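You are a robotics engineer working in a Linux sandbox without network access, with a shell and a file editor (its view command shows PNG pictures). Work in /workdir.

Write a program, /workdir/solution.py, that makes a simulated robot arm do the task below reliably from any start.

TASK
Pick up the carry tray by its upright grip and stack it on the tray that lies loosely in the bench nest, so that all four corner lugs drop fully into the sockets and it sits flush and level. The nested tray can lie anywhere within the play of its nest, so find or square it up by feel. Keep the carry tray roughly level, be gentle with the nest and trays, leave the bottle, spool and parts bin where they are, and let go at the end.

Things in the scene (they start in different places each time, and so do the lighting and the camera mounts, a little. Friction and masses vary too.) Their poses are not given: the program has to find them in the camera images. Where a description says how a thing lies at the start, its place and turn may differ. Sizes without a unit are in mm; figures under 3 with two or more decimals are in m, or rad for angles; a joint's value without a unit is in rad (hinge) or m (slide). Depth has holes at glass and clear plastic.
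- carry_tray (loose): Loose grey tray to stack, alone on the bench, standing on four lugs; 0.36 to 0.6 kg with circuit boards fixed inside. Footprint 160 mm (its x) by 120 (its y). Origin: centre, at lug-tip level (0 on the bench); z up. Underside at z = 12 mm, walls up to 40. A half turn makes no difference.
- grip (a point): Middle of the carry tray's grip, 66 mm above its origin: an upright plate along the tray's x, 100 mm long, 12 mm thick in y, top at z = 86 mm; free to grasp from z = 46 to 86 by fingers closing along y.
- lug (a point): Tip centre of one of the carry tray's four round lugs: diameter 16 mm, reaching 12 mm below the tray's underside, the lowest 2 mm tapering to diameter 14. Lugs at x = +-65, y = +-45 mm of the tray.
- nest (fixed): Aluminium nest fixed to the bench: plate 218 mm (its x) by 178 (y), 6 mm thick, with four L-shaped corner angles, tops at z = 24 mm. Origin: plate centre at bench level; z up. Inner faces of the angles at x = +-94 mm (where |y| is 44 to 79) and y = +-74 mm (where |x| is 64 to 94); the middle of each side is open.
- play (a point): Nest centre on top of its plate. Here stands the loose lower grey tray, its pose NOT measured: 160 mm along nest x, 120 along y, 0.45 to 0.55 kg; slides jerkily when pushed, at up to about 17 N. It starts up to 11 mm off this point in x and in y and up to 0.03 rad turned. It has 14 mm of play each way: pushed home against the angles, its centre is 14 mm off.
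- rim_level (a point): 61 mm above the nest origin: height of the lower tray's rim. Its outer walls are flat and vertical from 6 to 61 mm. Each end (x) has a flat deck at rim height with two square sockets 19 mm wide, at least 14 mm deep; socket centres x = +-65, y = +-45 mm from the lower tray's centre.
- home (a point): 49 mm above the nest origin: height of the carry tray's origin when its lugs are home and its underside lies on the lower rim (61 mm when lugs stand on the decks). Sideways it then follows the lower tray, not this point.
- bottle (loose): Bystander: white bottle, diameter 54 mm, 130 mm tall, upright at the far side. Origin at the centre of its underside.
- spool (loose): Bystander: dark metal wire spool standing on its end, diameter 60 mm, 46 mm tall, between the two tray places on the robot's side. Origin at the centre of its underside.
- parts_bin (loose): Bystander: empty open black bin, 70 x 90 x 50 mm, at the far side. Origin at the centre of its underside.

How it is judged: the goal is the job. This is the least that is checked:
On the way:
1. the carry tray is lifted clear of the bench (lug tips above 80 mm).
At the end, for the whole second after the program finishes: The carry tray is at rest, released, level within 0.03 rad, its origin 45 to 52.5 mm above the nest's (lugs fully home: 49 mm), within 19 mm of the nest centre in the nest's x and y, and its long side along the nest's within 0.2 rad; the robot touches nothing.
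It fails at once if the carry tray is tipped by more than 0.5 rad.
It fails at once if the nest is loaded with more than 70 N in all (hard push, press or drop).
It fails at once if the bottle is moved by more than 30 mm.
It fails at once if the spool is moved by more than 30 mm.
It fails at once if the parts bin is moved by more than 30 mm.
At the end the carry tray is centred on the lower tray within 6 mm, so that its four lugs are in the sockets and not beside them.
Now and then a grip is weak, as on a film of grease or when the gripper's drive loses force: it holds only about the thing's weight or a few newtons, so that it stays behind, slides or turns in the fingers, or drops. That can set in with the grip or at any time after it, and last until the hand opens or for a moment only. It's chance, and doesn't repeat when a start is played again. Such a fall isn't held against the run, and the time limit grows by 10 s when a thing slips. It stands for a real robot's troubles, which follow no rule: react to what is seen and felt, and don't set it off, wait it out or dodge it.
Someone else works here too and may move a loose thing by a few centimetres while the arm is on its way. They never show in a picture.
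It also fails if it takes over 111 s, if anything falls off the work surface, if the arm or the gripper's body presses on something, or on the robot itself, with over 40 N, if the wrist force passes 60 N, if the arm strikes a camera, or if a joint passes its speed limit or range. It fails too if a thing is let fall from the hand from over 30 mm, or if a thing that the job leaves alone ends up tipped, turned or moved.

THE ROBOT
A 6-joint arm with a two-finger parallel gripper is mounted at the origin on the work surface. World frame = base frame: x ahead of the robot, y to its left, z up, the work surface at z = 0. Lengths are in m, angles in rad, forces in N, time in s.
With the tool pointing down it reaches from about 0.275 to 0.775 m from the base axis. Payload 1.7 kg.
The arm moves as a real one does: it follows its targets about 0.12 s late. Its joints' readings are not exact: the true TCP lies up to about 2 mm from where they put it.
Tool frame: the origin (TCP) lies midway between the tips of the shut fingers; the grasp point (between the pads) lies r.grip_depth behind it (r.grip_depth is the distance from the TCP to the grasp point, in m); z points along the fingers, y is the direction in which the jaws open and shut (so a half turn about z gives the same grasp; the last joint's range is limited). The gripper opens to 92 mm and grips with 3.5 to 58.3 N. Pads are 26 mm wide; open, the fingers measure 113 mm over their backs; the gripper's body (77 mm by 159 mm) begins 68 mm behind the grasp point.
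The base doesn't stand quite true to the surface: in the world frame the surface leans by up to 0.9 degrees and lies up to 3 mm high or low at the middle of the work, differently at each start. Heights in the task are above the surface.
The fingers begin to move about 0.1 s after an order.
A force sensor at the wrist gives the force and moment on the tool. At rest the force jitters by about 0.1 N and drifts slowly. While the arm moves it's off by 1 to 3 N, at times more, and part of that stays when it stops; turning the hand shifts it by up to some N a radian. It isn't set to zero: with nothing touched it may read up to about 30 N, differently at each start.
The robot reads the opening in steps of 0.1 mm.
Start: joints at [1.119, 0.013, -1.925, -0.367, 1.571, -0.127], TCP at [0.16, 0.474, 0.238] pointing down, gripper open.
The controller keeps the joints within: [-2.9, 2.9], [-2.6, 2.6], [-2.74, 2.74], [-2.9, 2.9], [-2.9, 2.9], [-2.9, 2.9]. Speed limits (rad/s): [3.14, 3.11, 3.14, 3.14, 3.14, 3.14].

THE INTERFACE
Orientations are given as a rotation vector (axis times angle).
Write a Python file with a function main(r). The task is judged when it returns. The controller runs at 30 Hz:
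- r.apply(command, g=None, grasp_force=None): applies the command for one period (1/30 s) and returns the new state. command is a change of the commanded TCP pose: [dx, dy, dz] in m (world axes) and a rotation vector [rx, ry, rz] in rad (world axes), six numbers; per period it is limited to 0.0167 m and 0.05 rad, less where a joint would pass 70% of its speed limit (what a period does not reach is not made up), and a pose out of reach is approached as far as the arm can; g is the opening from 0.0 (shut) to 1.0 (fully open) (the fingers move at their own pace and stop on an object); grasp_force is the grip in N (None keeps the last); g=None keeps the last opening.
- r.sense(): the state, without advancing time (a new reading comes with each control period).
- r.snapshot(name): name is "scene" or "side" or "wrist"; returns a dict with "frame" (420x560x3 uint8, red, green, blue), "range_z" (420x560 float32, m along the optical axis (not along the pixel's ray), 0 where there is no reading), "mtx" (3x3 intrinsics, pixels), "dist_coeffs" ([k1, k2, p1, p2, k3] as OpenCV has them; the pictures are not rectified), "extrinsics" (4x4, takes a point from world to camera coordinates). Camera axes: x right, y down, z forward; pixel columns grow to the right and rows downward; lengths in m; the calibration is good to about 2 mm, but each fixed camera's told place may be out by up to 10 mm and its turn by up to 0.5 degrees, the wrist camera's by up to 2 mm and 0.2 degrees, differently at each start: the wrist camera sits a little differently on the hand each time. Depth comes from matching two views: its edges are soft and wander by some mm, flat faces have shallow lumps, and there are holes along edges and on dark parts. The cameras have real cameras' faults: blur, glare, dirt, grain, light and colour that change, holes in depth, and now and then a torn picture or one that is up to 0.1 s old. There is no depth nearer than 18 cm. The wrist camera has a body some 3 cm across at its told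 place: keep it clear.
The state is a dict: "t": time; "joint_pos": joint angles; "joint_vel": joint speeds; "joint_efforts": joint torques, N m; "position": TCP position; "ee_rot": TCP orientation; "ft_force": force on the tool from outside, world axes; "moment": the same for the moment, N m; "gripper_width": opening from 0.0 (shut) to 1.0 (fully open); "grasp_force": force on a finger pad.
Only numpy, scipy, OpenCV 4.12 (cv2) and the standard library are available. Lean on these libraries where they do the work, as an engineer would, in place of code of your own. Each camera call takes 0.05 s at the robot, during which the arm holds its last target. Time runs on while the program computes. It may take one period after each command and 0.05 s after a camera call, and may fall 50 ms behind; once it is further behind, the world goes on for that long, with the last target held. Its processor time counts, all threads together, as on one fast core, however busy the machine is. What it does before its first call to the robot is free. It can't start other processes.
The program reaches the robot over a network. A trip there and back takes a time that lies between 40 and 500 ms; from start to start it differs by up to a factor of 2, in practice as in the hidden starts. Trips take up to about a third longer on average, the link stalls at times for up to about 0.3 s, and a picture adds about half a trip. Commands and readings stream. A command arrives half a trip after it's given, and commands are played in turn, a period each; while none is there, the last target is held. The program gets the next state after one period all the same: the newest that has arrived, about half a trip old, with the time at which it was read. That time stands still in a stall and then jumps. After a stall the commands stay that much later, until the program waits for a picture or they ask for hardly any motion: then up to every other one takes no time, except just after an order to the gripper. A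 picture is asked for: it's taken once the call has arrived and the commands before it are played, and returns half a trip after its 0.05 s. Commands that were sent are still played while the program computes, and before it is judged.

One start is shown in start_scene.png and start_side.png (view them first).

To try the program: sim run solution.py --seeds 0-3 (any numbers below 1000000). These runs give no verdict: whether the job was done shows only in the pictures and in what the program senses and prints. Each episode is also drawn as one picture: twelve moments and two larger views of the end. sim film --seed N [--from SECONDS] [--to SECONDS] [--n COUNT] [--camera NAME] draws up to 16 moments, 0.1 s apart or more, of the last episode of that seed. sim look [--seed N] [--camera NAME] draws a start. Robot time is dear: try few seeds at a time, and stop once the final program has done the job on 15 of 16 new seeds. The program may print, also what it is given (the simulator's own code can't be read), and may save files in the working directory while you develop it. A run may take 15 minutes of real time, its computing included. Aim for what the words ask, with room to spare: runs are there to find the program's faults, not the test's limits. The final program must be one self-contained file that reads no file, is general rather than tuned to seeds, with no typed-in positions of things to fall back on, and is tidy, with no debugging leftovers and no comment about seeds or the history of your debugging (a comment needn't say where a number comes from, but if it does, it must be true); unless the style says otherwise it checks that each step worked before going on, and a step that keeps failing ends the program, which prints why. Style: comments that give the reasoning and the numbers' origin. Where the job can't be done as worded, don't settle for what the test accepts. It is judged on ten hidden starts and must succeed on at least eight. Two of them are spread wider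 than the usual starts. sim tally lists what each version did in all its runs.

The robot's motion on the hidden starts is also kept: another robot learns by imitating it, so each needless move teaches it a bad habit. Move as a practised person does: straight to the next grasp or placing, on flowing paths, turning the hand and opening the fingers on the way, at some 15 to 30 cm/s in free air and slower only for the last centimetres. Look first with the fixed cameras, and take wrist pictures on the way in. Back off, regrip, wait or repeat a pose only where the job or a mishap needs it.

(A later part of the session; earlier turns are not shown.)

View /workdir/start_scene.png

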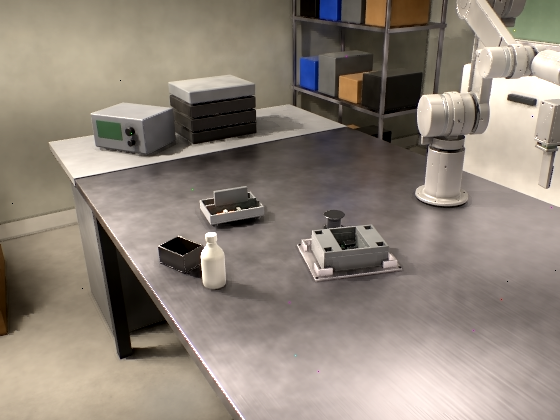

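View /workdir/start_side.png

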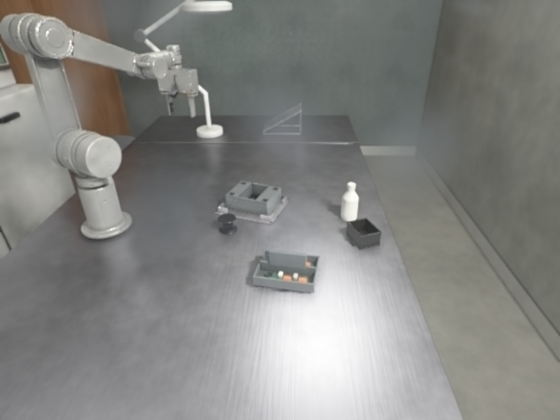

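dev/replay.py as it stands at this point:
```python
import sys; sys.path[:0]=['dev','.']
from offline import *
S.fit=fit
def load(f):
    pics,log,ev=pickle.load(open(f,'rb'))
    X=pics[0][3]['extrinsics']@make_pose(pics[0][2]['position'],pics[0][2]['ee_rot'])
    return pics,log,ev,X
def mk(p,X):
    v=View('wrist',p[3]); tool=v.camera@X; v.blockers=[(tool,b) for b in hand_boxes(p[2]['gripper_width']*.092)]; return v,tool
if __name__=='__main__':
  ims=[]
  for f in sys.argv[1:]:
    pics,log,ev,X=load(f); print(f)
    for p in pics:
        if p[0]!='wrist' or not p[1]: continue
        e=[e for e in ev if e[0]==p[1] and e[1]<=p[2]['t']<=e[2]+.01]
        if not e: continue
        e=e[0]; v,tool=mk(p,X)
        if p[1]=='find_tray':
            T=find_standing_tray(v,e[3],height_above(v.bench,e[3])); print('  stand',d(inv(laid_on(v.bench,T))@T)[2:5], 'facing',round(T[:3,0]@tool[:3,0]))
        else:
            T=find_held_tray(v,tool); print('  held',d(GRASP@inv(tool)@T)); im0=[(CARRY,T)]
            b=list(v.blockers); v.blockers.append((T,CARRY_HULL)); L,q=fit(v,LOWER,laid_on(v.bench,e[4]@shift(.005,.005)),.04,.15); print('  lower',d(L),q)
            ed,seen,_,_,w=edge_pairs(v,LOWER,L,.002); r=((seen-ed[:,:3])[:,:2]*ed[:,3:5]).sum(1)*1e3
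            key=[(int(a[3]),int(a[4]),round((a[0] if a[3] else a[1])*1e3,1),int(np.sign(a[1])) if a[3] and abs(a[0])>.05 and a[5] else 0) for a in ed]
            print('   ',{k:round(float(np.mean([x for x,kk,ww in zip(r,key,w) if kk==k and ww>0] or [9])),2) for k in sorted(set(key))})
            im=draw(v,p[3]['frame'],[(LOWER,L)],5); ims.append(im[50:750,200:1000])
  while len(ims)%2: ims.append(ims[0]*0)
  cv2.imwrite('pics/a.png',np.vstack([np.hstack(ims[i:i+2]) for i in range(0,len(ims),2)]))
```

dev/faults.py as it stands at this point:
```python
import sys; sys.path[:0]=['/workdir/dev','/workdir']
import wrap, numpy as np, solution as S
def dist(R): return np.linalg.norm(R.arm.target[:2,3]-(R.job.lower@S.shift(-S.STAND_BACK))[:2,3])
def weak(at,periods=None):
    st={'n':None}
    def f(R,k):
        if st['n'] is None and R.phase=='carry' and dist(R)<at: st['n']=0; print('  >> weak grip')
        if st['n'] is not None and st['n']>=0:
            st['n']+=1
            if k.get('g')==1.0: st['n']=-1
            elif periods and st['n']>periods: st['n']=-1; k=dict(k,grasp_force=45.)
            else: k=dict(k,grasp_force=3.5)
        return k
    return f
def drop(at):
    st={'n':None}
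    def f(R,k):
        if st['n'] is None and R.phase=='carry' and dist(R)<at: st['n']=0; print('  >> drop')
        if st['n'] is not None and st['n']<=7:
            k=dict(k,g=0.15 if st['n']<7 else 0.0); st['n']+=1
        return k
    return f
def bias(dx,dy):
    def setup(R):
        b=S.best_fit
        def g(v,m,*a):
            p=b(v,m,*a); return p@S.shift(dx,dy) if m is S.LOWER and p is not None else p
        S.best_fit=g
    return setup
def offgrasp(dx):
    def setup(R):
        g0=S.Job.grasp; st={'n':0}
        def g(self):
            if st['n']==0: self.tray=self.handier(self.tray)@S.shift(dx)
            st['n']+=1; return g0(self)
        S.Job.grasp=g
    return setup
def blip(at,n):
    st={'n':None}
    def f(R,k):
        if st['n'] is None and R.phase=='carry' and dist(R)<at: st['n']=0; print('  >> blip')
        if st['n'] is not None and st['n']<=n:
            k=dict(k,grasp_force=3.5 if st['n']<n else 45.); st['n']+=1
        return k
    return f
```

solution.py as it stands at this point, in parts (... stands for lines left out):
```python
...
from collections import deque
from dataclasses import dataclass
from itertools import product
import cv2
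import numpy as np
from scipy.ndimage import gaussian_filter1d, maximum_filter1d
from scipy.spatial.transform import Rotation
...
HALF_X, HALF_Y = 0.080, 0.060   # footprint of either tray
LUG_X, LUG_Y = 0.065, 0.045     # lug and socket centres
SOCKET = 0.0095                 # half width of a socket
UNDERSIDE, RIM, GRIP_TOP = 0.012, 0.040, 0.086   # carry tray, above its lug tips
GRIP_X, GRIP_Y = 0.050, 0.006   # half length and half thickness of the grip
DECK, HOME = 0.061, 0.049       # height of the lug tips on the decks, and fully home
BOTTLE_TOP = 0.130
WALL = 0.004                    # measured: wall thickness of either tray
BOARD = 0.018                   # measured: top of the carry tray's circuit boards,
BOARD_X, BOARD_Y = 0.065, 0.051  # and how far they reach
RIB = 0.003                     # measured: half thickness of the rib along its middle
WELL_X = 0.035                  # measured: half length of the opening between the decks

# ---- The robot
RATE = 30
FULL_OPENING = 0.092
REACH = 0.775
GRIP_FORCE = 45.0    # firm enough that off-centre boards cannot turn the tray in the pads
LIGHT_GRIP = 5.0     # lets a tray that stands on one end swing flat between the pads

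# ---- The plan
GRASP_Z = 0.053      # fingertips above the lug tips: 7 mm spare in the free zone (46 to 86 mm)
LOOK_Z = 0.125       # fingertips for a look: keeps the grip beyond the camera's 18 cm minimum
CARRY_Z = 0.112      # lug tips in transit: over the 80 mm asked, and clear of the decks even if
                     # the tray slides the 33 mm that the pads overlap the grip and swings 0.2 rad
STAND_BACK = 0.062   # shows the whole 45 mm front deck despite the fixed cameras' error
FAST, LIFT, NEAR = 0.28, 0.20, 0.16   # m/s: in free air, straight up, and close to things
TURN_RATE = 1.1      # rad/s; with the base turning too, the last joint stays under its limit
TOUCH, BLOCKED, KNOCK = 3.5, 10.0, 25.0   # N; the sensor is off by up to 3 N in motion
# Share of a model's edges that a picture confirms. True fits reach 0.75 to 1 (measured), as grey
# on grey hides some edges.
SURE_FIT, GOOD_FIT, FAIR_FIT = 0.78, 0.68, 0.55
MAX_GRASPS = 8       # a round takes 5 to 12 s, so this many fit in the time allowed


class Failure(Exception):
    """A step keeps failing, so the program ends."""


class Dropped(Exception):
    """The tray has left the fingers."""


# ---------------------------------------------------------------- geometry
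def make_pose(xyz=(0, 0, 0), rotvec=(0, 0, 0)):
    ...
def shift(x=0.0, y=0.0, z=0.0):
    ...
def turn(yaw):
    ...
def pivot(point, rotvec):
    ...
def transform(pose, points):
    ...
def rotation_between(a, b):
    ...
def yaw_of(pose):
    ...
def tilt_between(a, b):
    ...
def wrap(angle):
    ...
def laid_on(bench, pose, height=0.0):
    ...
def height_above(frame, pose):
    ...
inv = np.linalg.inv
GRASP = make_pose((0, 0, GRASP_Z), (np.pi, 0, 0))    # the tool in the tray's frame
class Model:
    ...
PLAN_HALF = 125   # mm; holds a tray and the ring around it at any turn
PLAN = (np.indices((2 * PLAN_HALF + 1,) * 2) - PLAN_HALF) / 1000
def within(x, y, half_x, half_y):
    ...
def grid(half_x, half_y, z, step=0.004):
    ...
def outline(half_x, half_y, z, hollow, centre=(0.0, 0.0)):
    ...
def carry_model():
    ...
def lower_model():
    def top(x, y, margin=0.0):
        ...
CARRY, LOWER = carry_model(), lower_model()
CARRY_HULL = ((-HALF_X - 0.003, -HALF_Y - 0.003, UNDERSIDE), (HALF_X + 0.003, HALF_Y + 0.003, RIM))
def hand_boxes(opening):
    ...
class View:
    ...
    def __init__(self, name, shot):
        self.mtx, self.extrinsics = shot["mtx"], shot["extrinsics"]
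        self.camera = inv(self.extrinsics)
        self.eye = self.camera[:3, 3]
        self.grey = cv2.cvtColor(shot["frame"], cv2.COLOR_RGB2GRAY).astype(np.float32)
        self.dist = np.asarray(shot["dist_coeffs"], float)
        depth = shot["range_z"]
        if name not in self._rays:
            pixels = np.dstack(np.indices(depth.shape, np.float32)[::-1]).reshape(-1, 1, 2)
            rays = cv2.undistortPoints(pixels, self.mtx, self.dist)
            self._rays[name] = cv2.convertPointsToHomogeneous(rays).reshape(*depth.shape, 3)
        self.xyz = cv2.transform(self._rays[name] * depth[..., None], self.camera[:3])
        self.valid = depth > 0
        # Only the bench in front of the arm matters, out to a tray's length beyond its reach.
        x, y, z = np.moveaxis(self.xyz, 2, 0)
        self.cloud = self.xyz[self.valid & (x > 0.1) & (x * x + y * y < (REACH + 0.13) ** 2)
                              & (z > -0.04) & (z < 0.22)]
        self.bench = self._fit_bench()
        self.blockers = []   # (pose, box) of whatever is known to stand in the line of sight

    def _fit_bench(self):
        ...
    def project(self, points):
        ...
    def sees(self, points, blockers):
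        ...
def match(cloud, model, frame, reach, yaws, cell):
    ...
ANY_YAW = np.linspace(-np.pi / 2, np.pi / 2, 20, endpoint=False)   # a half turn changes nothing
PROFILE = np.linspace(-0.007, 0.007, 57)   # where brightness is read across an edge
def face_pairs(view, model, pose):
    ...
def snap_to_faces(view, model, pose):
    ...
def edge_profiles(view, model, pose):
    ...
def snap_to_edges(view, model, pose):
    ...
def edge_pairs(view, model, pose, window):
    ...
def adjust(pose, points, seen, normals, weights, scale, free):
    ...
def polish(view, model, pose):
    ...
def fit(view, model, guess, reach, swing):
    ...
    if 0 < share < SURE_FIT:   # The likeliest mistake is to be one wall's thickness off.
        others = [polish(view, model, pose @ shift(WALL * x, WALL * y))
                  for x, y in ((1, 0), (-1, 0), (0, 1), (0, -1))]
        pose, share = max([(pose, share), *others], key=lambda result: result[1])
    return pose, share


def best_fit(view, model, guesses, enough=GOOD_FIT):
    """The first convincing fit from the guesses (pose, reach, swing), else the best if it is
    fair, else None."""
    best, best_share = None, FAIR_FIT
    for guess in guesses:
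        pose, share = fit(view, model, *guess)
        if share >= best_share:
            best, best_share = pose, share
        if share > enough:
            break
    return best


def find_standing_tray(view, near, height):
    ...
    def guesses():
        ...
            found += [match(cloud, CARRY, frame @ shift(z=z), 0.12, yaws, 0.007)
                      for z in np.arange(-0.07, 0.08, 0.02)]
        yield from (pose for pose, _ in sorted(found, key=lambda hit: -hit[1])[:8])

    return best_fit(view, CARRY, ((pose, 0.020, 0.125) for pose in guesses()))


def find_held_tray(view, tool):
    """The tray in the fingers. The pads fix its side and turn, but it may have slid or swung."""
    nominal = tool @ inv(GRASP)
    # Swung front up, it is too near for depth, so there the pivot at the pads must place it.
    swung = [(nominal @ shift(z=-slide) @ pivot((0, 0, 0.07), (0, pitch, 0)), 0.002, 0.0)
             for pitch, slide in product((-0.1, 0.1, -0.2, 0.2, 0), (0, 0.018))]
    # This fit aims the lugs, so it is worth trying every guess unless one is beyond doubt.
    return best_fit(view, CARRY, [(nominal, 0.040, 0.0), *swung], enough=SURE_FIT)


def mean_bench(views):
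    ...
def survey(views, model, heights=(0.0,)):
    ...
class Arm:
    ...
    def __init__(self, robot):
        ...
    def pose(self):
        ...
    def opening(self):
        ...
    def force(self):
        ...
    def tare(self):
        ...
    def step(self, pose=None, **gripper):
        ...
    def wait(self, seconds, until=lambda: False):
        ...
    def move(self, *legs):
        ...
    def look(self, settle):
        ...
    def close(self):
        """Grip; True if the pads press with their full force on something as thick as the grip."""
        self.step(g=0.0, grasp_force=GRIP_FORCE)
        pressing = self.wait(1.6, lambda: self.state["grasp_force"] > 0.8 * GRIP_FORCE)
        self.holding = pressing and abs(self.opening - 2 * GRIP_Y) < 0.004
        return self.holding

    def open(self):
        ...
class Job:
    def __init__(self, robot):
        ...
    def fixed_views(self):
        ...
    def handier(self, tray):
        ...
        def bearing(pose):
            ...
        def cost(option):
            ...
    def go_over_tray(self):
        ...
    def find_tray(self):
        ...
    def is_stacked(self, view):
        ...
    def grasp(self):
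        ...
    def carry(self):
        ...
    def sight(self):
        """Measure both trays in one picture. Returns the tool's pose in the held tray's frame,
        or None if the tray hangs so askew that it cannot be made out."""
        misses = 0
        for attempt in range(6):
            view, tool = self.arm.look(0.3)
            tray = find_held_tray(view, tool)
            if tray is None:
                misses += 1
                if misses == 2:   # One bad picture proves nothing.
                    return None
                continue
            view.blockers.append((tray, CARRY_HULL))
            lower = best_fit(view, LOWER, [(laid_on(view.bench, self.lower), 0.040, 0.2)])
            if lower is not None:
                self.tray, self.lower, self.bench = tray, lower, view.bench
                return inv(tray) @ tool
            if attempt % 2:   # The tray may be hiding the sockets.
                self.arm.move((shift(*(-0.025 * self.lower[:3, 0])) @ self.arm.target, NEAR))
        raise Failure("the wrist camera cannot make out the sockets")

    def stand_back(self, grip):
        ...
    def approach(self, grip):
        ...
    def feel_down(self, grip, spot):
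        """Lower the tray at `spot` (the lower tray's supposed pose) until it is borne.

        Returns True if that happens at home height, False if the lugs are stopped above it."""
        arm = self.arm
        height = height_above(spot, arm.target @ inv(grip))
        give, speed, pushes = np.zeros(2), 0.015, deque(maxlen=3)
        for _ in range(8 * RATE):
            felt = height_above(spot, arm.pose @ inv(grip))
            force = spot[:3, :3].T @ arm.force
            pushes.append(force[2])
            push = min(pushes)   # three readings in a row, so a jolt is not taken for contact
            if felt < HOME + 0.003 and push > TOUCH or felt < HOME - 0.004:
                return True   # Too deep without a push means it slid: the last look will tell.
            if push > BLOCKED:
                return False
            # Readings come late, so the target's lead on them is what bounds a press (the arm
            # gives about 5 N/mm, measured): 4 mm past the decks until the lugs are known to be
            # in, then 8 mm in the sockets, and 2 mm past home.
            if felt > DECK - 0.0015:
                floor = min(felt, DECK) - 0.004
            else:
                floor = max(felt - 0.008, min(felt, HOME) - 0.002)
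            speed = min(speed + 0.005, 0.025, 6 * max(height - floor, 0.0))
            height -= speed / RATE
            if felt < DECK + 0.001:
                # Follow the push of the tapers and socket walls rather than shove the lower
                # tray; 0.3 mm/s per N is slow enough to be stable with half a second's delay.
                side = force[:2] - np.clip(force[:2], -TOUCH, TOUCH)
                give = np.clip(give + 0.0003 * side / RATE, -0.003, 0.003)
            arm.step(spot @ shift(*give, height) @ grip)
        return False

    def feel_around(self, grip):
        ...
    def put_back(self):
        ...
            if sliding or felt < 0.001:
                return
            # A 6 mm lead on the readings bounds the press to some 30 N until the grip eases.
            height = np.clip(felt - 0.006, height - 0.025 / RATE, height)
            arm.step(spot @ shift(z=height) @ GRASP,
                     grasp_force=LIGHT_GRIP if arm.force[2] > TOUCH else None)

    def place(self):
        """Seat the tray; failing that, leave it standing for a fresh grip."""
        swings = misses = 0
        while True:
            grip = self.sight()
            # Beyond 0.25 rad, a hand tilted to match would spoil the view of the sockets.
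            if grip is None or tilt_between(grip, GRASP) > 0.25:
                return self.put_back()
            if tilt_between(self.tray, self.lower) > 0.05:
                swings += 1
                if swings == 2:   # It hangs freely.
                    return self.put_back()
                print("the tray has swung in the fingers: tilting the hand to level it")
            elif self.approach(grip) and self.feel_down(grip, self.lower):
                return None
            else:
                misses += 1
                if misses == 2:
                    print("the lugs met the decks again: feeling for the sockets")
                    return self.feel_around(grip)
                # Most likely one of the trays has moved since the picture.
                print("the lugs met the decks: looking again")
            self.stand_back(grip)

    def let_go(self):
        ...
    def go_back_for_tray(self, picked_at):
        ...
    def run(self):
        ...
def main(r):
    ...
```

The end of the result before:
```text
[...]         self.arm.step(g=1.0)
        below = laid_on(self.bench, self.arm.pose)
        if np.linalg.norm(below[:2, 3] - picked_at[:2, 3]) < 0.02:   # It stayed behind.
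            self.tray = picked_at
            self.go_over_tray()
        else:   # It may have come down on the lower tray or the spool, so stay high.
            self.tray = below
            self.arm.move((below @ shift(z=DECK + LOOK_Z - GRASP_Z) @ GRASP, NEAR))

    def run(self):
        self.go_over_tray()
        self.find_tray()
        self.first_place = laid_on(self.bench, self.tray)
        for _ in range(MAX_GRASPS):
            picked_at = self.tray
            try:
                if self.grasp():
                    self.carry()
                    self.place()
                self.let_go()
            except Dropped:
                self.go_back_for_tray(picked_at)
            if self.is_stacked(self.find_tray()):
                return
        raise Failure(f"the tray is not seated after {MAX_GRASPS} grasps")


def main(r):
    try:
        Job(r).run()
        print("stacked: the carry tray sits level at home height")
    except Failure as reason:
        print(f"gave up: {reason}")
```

```bash
cd /workdir; cat > dev/degrade.py <<'E'
import sys,glob; sys.path[:0]=['dev','.']
from replay import *
rng=np.random.default_rng(0); np.set_printoptions(precision=1)
def e3(a,b): x=inv(a)@b; return np.array([x[0,3]*1e3,x[1,3]*1e3,yaw_of(x)*1e3])
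for f in sys.argv[1:]:
    pics,log,ev,X=load(f); p=[p for p in pics if p[1]=='sight'][-1]; e=[e for e in ev if e[0]=='sight'][-1]
    out=[]; ref=None
    for gain,sig,bl in ((1,0,0),(.4,3,.8),(1,3,1.6),(.25,5,1.0)):
        im=p[3]['frame'].astype(np.float32)*gain
        if bl: im=cv2.GaussianBlur(im,(0,0),bl)
        q=dict(p[3],frame=np.clip(im+rng.normal(0,sig,im.shape),0,255).astype(np.uint8))
        v,tool=mk((p[0],p[1],p[2],q),X); T,a=fit(v,CARRY,e[3],.04,0); v.blockers.append((T,CARRY_HULL)); L,b=fit(v,LOWER,laid_on(v.bench,e[4]@shift(.004,.003)@turn(.03)),.04,.2)
        if ref is None: ref=(T,L)
        out.append('%.2f %.2f %s'%(a,b,e3(ref[1],L)-e3(ref[0],T)))
    print(f[9:-4],'grey %d'%np.median(p[3]['frame'][100:250,230:330]),' | '.join(out),'zmax %.0f'%(1e3*max(l[4][2,3] for l in log if l[0]=='carry')))
E
export OPENBLAS_NUM_THREADS=1; ls data/run_* | grep -v -e 2671446653 -e 2769878934 -e 2780959213 | xargs -P4 -n4 python3 dev/degrade.py
```

```text
2849215159 grey 44 0.95 0.95 [0. 0. 0.] | 0.95 0.89 [-0.1  0.1  4.7] | 0.80 0.76 [ 0.2  0.6 -3.6] | 0.82 0.72 [ 3.5 -2.9 40.4] zmax 169
2856453918 grey 42 0.98 0.96 [ 0. -0. -0.] | 0.93 0.87 [-0.1 -0.2 -3.5] | 0.90 0.58 [-2.5 -4.  54.7] | 0.84 0.74 [-0.2  0.2  4.1] zmax 167
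2130058159 grey 65 0.99 0.90 [-0.  0.  0.] | 0.97 0.90 [-0.1 -0.1  0.9] | 0.65 0.80 [-0.3 -0.6 -1.2] | 0.76 0.72 [-0.8  0.1  0.9] zmax 157
2130782531 grey 44 0.99 0.87 [ 0.  0. -0.] | 0.91 0.74 [ 0.1  0.  -3.7] | 0.79 0.77 [-0.6  0.1 -5.6] | 0.78 0.60 [ 0.   2.8 34.6] zmax 157
2137748213 grey 87 0.92 0.95 [-0. -0.  0.] | 0.90 0.93 [-0.   0.1 -0.6] | 0.83 0.62 [-0.  -0.2  0.7] | 0.86 0.74 [-0.2  0.6 -1.5] zmax 187
2321081420 grey 38 0.96 0.80 [-0. -0. -0.] | 0.98 0.78 [-0.2 -0.1 -1.2] | 0.81 0.71 [-0.5  0.3 -5.8] | 0.90 0.70 [ 3.5 -1.1 21. ] zmax 160
2321545034 grey 73 0.98 0.98 [ 0.  0. -0.] | 0.92 0.83 [ 0.  -0.2  2.2] | 0.86 0.78 [-0.2  0.5 -1.6] | 0.78 0.77 [-0.6 -4.6  0.3] zmax 162
2321963383 grey 50 0.85 1.00 [-0. -0. -0.] | 0.85 0.94 [ 0.  -0.3  6.9] | 0.60 0.52 [-0.1 -0.1 -6.6] | 0.76 0.74 [  2.5   5.4 -52.7] zmax 164
2324545767 grey 56 1.00 0.90 [ 0.  0. -0.] | 0.95 0.92 [ 0.   0.3 -2.7] | 0.83 0.69 [ 0.  -0.2  1.5] | 0.71 0.75 [ 0.3  0.6 -2.2] zmax 155
2541736265 grey 60 1.00 0.98 [-0.  0.  0.] | 0.96 0.92 [ 0.1  0.1 -0.5] | 0.88 0.62 [ 0.2  0.4 -6. ] | 0.94 0.81 [-0.3  0.3  0.4] zmax 161
2552059310 grey 57 0.98 0.96 [0. 0. 0.] | 0.94 0.88 [-0.5  0.2 -3.7] | 0.77 0.74 [-0.3  0.5 -4.7] | 0.76 0.68 [ 4.2 -7.3 28.9] zmax 156
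2583620284 grey 58 0.99 0.98 [ 0. -0. -0.] | 0.91 0.90 [-0.2 -0.  -3.6] | 0.84 0.65 [-0.2 -0.2 -0.3] | 0.80 0.82 [-0.2 -0.  -0.7] zmax 188
2664499542 grey 68 0.97 0.97 [ 0.  0. -0.] | 0.93 0.97 [ 0.1  0.3 -4.4] | 0.78 0.76 [ 0.3  0.4 -4.2] | 0.91 0.70 [ 0.2  0.1 -4.7] zmax 185
2847947669 grey 53 0.94 0.92 [0. 0. 0.] | 0.95 0.84 [-0.   0.3 -4.5] | 0.71 0.63 [  0.1   0.8 -15.3] | 0.82 0.78 [-3.6  0.6 -3. ] zmax 166
```

```bash
cd /workdir; python3 - <<'E'
s=open('solution.py').read()
def rep(a,b):
    global s
    assert s.count(a)==1,a
    s=s.replace(a,b)
def between(a,b,new):
    global s
    i=s.index(a); j=s.index(b,i); s=s[:i]+new+s[j:]
between("WALL = 0.004","\n# ---- The robot",'''WALL = 0.004                    # measured: wall thickness of either tray
RIB = 0.003                     # measured: half thickness of the rib under the grip
BOARD = 0.018                   # measured: top of the carry tray's circuit boards
BOARD_X, BOARD_Y = 0.065, 0.051  # measured: how far those boards reach
WELL_X = 0.035                  # measured: half length of the well between the lower tray's decks
''')
between("# Share of a model's edges that","\n\nclass Failure",'''# Share of a model's edges that a picture confirms. True fits reach 0.75 to 1 (measured), as grey
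# on grey hides some edges. A weak fit is a last resort: touch still guards the placing.
SURE_FIT, GOOD_FIT, FAIR_FIT, WEAK_FIT = 0.78, 0.68, 0.55, 0.35
MAX_GRASPS = 8       # slips can come in a row; a fresh try after one takes 4 to 12 s (measured)
''')
rep("def best_fit(view, model, guesses, enough=GOOD_FIT):","def best_fit(view, model, guesses, enough=GOOD_FIT, least=FAIR_FIT):")
rep('''    """The first convincing fit from the guesses (pose, reach, swing), else the best if it is
    fair, else None."""
    best, best_share = None, FAIR_FIT''','''    """Of the fits from the guesses (pose, reach, swing): the first that confirms `enough`, else the
    best if it confirms at `least` that share, else None."""
    best, best_share = None, least''')
rep("def find_held_tray(view, tool):","def find_held_tray(view, tool, least):")
rep("*swung], enough=SURE_FIT)","*swung], SURE_FIT, least)")
between("        misses = 0\n        for attempt in range(6)","            view.blockers.append",'''        unclear = False
        for attempt in range(6):
            view, tool = self.arm.look(0.3)
            tray = find_held_tray(view, tool, WEAK_FIT if unclear else FAIR_FIT)
            if tray is None:
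                if unclear:
                    return None
                unclear = True   # One bad picture proves nothing.
                continue
''')
rep("[(laid_on(view.bench, self.lower), 0.040, 0.2)])","[(laid_on(view.bench, self.lower), 0.040, 0.2)],\n                             least=FAIR_FIT if attempt < 3 else WEAK_FIT)")
rep('''            arm.step(spot @ shift(*give, height) @ grip)
        return False''','''            arm.step(spot @ shift(*give, height) @ grip)
        return felt < HOME + 0.003''')
rep("pressing = self.wait(1.6,","pressing = self.wait(2.0,")
rep('''        self.dist = np.asarray(shot["dist_coeffs"], float)
''','')
rep("cv2.undistortPoints(pixels, self.mtx, self.dist)",'cv2.undistortPoints(pixels, self.mtx, np.asarray(shot["dist_coeffs"], float))')
rep("def place(self):\n        \"\"\"Seat the tray; failing that, leave it standing for a fresh grip.\"\"\"","def place(self):\n        \"\"\"Seat the tray; failing that, leave it standing for a fresh grip.\"\"\"")
open('solution.py','w').write(s)
E
sed -i 's/find_held_tray(v,tool)/find_held_tray(v,tool,.55)/' dev/*.py; sed -i 's/def g(v,m,\*a):/def g(v,m,*a,**k):/; s/p=b(v,m,\*a)/p=b(v,m,*a,**k)/' dev/faults.py; sed -n 316,635p solution.py; awk 'length>100' solution.py
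```

```text
    return points[valid], seen, np.tile((0.0, 0.0, 1.0), (len(seen), 1))


def snap_to_faces(view, model, pose):
    """Set height and tilt to what most face points agree on (RANSAC); an average would be pulled
    up by the parts on the boards."""
    points, seen, _ = face_pairs(view, model, pose)
    if len(seen) < 30:
        return pose
    axes = [k - 2 for k in model.free if k in (2, 3, 4)]   # of z, roll, pitch
    design = np.column_stack([np.ones(len(seen)), seen[:, 1], -seen[:, 0]])[:, axes]
    gap = seen[:, 2] - points[:, 2]
    picks = np.random.default_rng(0).integers(len(seen), size=(150, len(axes)))
    steps = np.zeros((len(picks), 3))
    steps[:, axes] = (np.linalg.pinv(design[picks]) @ gap[picks, None])[..., 0]
    plausible = np.all(np.abs(steps) < (0.025, 0.35, 0.35), axis=1)
    agree = np.exp(-((steps[:, axes] @ design.T - gap) / 0.0015) ** 2).sum(axis=1) * plausible
    if not agree.any():
        return pose
    dz, roll, pitch = steps[agree.argmax()]
    return pose @ shift(z=dz) @ pivot((0, 0, np.median(points[:, 2])), np.arctan([roll, pitch, 0]))


def edge_profiles(view, model, pose):
    """The visible edge pieces with their normals, how far each is to be trusted, and the edge
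    strength along PROFILE for each."""
    normals = np.column_stack([model.edges[:, 3:5], np.zeros(len(model.edges))])
    blockers = [(pose, box) for box in model.boxes]
    seen = np.all([view.sees(transform(pose, model.edges[:, :3] + side * normals), blockers)
                   for side in (-0.002, 0.002)], axis=0)
    edges, normals = model.edges[seen], normals[seen]
    if not len(edges):
        return edges, normals, np.zeros(0), np.zeros((0, len(PROFILE)))
    # Averaging over 6 mm along each piece takes out the grain.
    along = np.cross(normals, (0, 0, 1))[:, None] * np.linspace(-0.003, 0.003, 7)[:, None]
    points = (edges[:, None, :3] + along)[:, :, None] + normals[:, None, None] * PROFILE[:, None]
    pixels = view.project(transform(pose, points)).reshape(-1, len(PROFILE), 2)
    grey = cv2.remap(view.grey, pixels, None, cv2.INTER_CUBIC).reshape(points.shape[:3]).mean(1)
    # Darkening per mm as a share of the local brightness, so that the lighting drops out.
    fall = -gaussian_filter1d(grey, 2.0, order=1, mode="nearest") / (1000 * np.diff(PROFILE)[0])
    fall /= grey.mean(axis=1, keepdims=True) + 10
    # Beyond a hollow's near edge lies its dark bottom. A wall or the bench may show either way.
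    hollow = edges[:, 5] > 0
    near_side = np.sum((transform(inv(pose), view.eye) - edges[:, :3]) * normals, axis=1) < 0
    strength = np.where((hollow & near_side)[:, None], np.maximum(fall, 0), np.abs(fall))
    trust = np.where(hollow, 1.0, 0.3)   # Glare on the bench eats into outer edges.
    return edges, normals, trust, strength


def snap_to_edges(view, model, pose):
    """Let all edges vote on one small shift and turn: alone, a piece could take a wall's outer
    edge or foot for its inner edge."""
    edges, normals, trust, strength = edge_profiles(view, model, pose)
    if not len(edges):
        return pose
    middle = edges[:, :3].mean(axis=0)
    levers = np.cross(edges[:, :3] - middle, normals)[:, 2:]
    shifts = PROFILE[np.abs(PROFILE) < 0.005]   # the depth match is up to 3.5 mm off (measured)
    # Only crests vote, and no more for being glaring, or one bright edge would outvote the rest.
    crests = strength * (strength >= maximum_filter1d(strength, 7))
    votes = np.sqrt(trust)[:, None] * gaussian_filter1d(crests / (crests + 0.03), 2.0)
    options = []
    for yaw in np.linspace(-0.048, 0.048, 17):
        where = normals[:, :2].sum(axis=1, keepdims=True) * shifts + yaw * levers
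        index = np.rint(np.interp(where, PROFILE, np.arange(len(PROFILE)))).astype(int)
        support = np.take_along_axis(votes, index, axis=1)
        along_x, along_y = np.abs(normals[:, :2]).T @ support   # each edge fixes only one axis
        options.append((along_x.max() + along_y.max(), yaw,
                        shifts[along_x.argmax()], shifts[along_y.argmax()]))
    _, yaw, dx, dy = max(options)
    return pose @ shift(dx, dy) @ pivot(middle, (0, 0, yaw))


def edge_pairs(view, model, pose, window):
    """Each edge piece, the edge found within `window` of it, and the normal of the plane of
    sight through that edge; also the trust in the piece, and the edge's clarity (0 to 1)."""
    edges, normals, trust, strength = edge_profiles(view, model, pose)
    inside = np.flatnonzero(np.abs(PROFILE) <= window)
    peak = inside[strength[:, inside].argmax(axis=1)]
    before, top, after = (strength[np.arange(len(edges)), peak + k] for k in (-1, 0, 1))
    real = (top > before) & (top > after) & (top > 0.015)   # weaker ones are grain or brush marks
    vertex = 0.5 * (after - before) / np.where(real, 2 * top - before - after, np.inf)
    seen = edges[:, :3] + normals * (PROFILE[peak] + vertex * np.diff(PROFILE)[0])[:, None]
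    sight = np.cross(np.cross(normals, (0, 0, 1)), seen - transform(inv(pose), view.eye))
    sight /= np.linalg.norm(sight, axis=1, keepdims=True)
    return edges, seen, sight, trust, real * np.minimum(top / 0.08, 1)


def adjust(pose, points, seen, normals, weights, scale, free):
    """One robust point-to-plane step. Pairs much further apart than `scale` count for little."""
    centre = np.array([0, 0, DECK])   # near both the grip and the decks, so turns move them least
    design = np.hstack([normals, np.cross(points - centre, normals)])[:, free]
    gap = np.sum((seen - points) * normals, axis=1)
    damping = np.diag([1e-2] * 3 + [1e-5] * 3)[np.ix_(free, free)]   # holds what is not seen
    step = np.zeros(6)
    for _ in range(4):
        weight = weights / (1 + ((gap - design @ step[free]) / scale) ** 2) ** 2
        step[free] = np.linalg.solve(design.T * weight @ design + damping, design.T @ (weight * gap))
    return pose @ make_pose(step[:3]) @ pivot(centre, step[3:])


def polish(view, model, pose):
    """Fit faces and edges together. Returns the pose and the share of edges that it confirms."""
    for window in (0.0025, 0.0020, 0.0015, 0.0015):
        points, seen, normals = face_pairs(view, model, pose)
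        edges, edge_seen, sight, trust, clarity = edge_pairs(view, model, pose, window)
        # A depth pixel is a few times noisier than an edge piece, and counts that much less.
        pose = adjust(pose, np.vstack([points, edges[:, :3]]), np.vstack([seen, edge_seen]),
                      np.vstack([normals, sight]), np.r_[np.full(len(seen), 0.3), trust * clarity],
                      np.r_[np.full(len(seen), 0.002), np.full(len(edges), window / 2)], model.free)

    confirmed = (clarity > 0) & (np.linalg.norm(edge_seen - edges[:, :3], axis=1) < 0.001)
    evidence = np.abs(edges[:, 3:5]).T * trust   # for x and for y: each needs edges of its own
    flat = np.abs(seen[:, 2] - points[:, 2]) < 0.002
    # Parts on the boards cover up to half of them, so less is asked of the faces.
    if evidence.sum(axis=1).min() < 6.5 or len(flat) < 30 or flat.mean() < 0.35:
        return pose, 0.0
    return pose, np.min(evidence @ confirmed / evidence.sum(axis=1))


def fit(view, model, guess, reach, swing):
    """Refine a guess that may be `reach` off sideways and `swing` off in yaw.

    Depth gives height, tilt and a first place. Its edges wander, so the final place and turn come
    from the grey picture's edges. Returns the pose and the share of edges that it confirms."""
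    pose = snap_to_faces(view, model, snap_to_faces(view, model, guess))
    nearby = view.cloud[np.abs(view.cloud[:, :2] - pose[:2, 3]).max(axis=1) < reach + 0.13]
    pose, _ = match(nearby, model, pose, reach, np.arange(-swing, swing + 1e-6, 0.025), 0.002)
    pose, share = polish(view, model, snap_to_edges(view, model, pose))
    if 0 < share < SURE_FIT:   # The likeliest mistake is to be one wall's thickness off.
        others = [polish(view, model, pose @ shift(WALL * x, WALL * y))
                  for x, y in ((1, 0), (-1, 0), (0, 1), (0, -1))]
        pose, share = max([(pose, share), *others], key=lambda result: result[1])
    return pose, share


def best_fit(view, model, guesses, enough=GOOD_FIT, least=FAIR_FIT):
    """Of the fits from the guesses (pose, reach, swing): the first that confirms `enough`, else the
    best if it confirms at `least` that share, else None."""
    best, best_share = None, least
    for guess in guesses:
        pose, share = fit(view, model, *guess)
        if share >= best_share:
            best, best_share = pose, share
        if share > enough:
            break
    return best


def find_standing_tray(view, near, height):
    """The carry tray within 12 cm of `near`: level at the expected `height` or, after a fall,
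    any way up to leaning on the lower tray (61 mm under one row of lugs rolls it by 0.7 rad)."""
    cloud = view.cloud[np.abs(view.cloud[:, :2] - near[:2, 3]).max(axis=1) < 0.24][::2]

    def guesses():
        yield match(cloud, CARRY, laid_on(view.bench, near, height), 0.12, ANY_YAW, 0.005)[0]
        found = []
        for roll, pitch in product((0, -0.35, 0.35, -0.7, 0.7), (0, -0.3, 0.3)):
            frame = laid_on(view.bench, near, 0.03) @ make_pose(rotvec=(roll, pitch, 0))
            # A fall hardly turns the tray, so only level trays are sought at every turn.
            yaws = ANY_YAW[np.abs(ANY_YAW) < 0.5] if roll or pitch else ANY_YAW
            found += [match(cloud, CARRY, frame @ shift(z=z), 0.12, yaws, 0.007)
                      for z in np.arange(-0.07, 0.08, 0.02)]
        yield from (pose for pose, _ in sorted(found, key=lambda hit: -hit[1])[:8])

    return best_fit(view, CARRY, ((pose, 0.020, 0.125) for pose in guesses()))


def find_held_tray(view, tool, least):
    """The tray in the fingers. The pads fix its side and turn, but it may have slid or swung."""
    nominal = tool @ inv(GRASP)
    # Swung front up, it is too near for depth, so there the pivot at the pads must place it.
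    swung = [(nominal @ shift(z=-slide) @ pivot((0, 0, 0.07), (0, pitch, 0)), 0.002, 0.0)
             for pitch, slide in product((-0.1, 0.1, -0.2, 0.2, 0), (0, 0.018))]
    # This fit aims the lugs, so it is worth trying every guess unless one is beyond doubt.
    return best_fit(view, CARRY, [(nominal, 0.040, 0.0), *swung], SURE_FIT, least)


def mean_bench(views):
    bench = np.mean([view.bench for view in views], axis=0)
    return make_pose(bench[:3, 3], Rotation.from_matrix(bench[:3, :3]).as_rotvec())


def survey(views, model, heights=(0.0,)):
    """A tray's rough pose from the fixed cameras. Together they show its place even if something
    hides it from one; but their errors differ by up to 2 cm, so each refines it on its own."""
    clouds = [transform(inv(view.bench), view.cloud) for view in views]
    searches = (match(np.vstack(clouds), model, shift(REACH / 2, 0, h), 0.6, ANY_YAW[::2], 0.008)
                for h in heights)
    rough, score = max(searches, key=lambda found: found[1])
    if score < 0.25:   # a tray scores about 0.5 (measured), as the cameras see only part of it
        return None
    found = []
    for cloud in clouds:
        cloud = cloud[np.abs(cloud[:, :2] - rough[:2, 3]).max(axis=1) < 0.2]
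        pose, _ = match(cloud, model, rough, 0.036, ANY_YAW, 0.004)
        pose, score = match(cloud, model, pose, 0.008, np.linspace(-0.12, 0.12, 9), 0.004)
        found.append((score, pose))
    best = max(found, key=lambda hit: hit[0])[1]
    steps = [inv(best) @ pose for _, pose in found]
    steps = np.array([(step[0, 3], step[1, 3], wrap(2 * yaw_of(step)) / 2) for step in steps])
    agrees = np.all(np.abs(steps) < (0.04, 0.04, 0.25), axis=1)
    x, y, yaw = np.average(steps, axis=0, weights=agrees * [s * s + 1e-6 for s, _ in found])
    return mean_bench(views) @ best @ shift(x, y) @ turn(yaw)


# ---------------------------------------------------------------- motion

class Arm:
    """Streams poses to the controller and keeps the newest readings."""

    def __init__(self, robot):
        self.robot = robot
        self.state = robot.sense()
        self.target = self.pose
        self.holding = False
        self.rest_force = self.state["ft_force"]
        # The arm is at rest now, so this gives the camera's place on the hand; from then on each
        # picture's own extrinsics say where the hand was when it was taken.
        self.tool_in_camera = robot.snapshot("wrist")["extrinsics"] @ self.pose

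    @property
    def pose(self):
        return make_pose(self.state["position"], self.state["ee_rot"])

    @property
    def opening(self):
        return self.state["gripper_width"] * FULL_OPENING

    @property
    def force(self):
        """Force on the tool since the last tare."""
        return self.state["ft_force"] - self.rest_force

    def tare(self):
        self.rest_force = self.state["ft_force"]

    def step(self, pose=None, **gripper):
        pose = self.target if pose is None else pose
        command = np.r_[pose[:3, 3] - self.target[:3, 3], rotation_between(self.target, pose)]
        self.state = self.robot.apply(command, **gripper)
        self.target = pose
        if self.holding and self.opening < GRIP_Y:   # half the grip's thickness
            self.holding = False
            raise Dropped

    def wait(self, seconds, until=lambda: False):
        for _ in range(round(seconds * RATE)):
            if until():
                return True
            self.step()
        return until()

    def move(self, *legs):
        """Run through legs (pose, speed). Each eases in and out, and starts while the one before
        is easing out, which rounds the corners. Backs off and returns False on a knock."""
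        plan, start, previous = [], 0, self.target
        for pose, speed in legs:
            travel, rotation = pose[:3, 3] - previous[:3, 3], rotation_between(previous, pose)
            seconds = max(np.linalg.norm(travel) / speed, np.linalg.norm(rotation) / TURN_RATE)
            ramp = 16 if seconds > 0.7 else 10   # periods; about 1 m/s^2 at the peak
            rate = np.convolve(np.ones(int(seconds * RATE) + 1), np.hanning(ramp + 2)[1:-1])
            start = max(start - ramp, 0)
            plan.append((start, np.cumsum(rate) / rate.sum(), travel, rotation))
            start, previous = start + len(rate), pose
        origin, trail = self.target, [self.target]
        for tick in range(start):
            pose = origin.copy()
            for first, progress, travel, rotation in plan:
                if tick >= first:
                    done = progress[min(tick - first, len(progress) - 1)]
                    pose[:3, 3] += done * travel
                    pose[:3, :3] = Rotation.from_rotvec(done * rotation).as_matrix() @ pose[:3, :3]
            self.step(pose)
            trail.append(pose)
            if np.linalg.norm(self.force) > KNOCK:
                print("knocked against something: backing off")
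                for pose in trail[:-RATE:-1]:   # a second: more than readings can be late
                    self.step(pose)
                return False
        return True

    def look(self, settle):
        """A wrist picture once the lagging arm has caught up, and the tool's pose in it."""
        self.wait(settle)
        for _ in range(4):
            view = View("wrist", self.robot.snapshot("wrist"))
            if view.bench is not None:
                break
        else:
            raise Failure("the wrist camera does not show the bench")
        self.step()
        self.tare()
        # The controller drops what it cannot follow, so a large gap means the tally is wrong.
        if (np.linalg.norm(self.pose[:3, 3] - self.target[:3, 3]) > 0.004
                or np.linalg.norm(rotation_between(self.pose, self.target)) > 0.02):
            self.wait(0.6)
            self.target = self.pose
        tool = view.camera @ self.tool_in_camera
        view.blockers = [(tool, box) for box in hand_boxes(self.opening)]
        return view, tool

    def close(self):
        """Grip; True if the pads press with their full force on something as thick as the grip."""
        self.step(g=0.0, grasp_force=GRIP_FORCE)
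        pressing = self.wait(2.0, lambda: self.state["grasp_force"] > 0.8 * GRIP_FORCE)
        self.holding = pressing and abs(self.opening - 2 * GRIP_Y) < 0.004
        return self.holding

    def open(self):
        self.holding = False
        self.step(g=1.0)
        if not self.wait(2.0, lambda: self.opening > 2 * GRIP_Y + 0.006):
            raise Failure("the gripper does not open")


# ---------------------------------------------------------------- the job

class Job:
    def __init__(self, robot):
    plan: np.ndarray    # per place in PLAN and per layer: how much a point there speaks for the tray
        """Pixels of world points. Only used with the wrist camera, whose lens is distortion-free."""
        step[free] = np.linalg.solve(design.T * weight @ design + damping, design.T @ (weight * gap))
```

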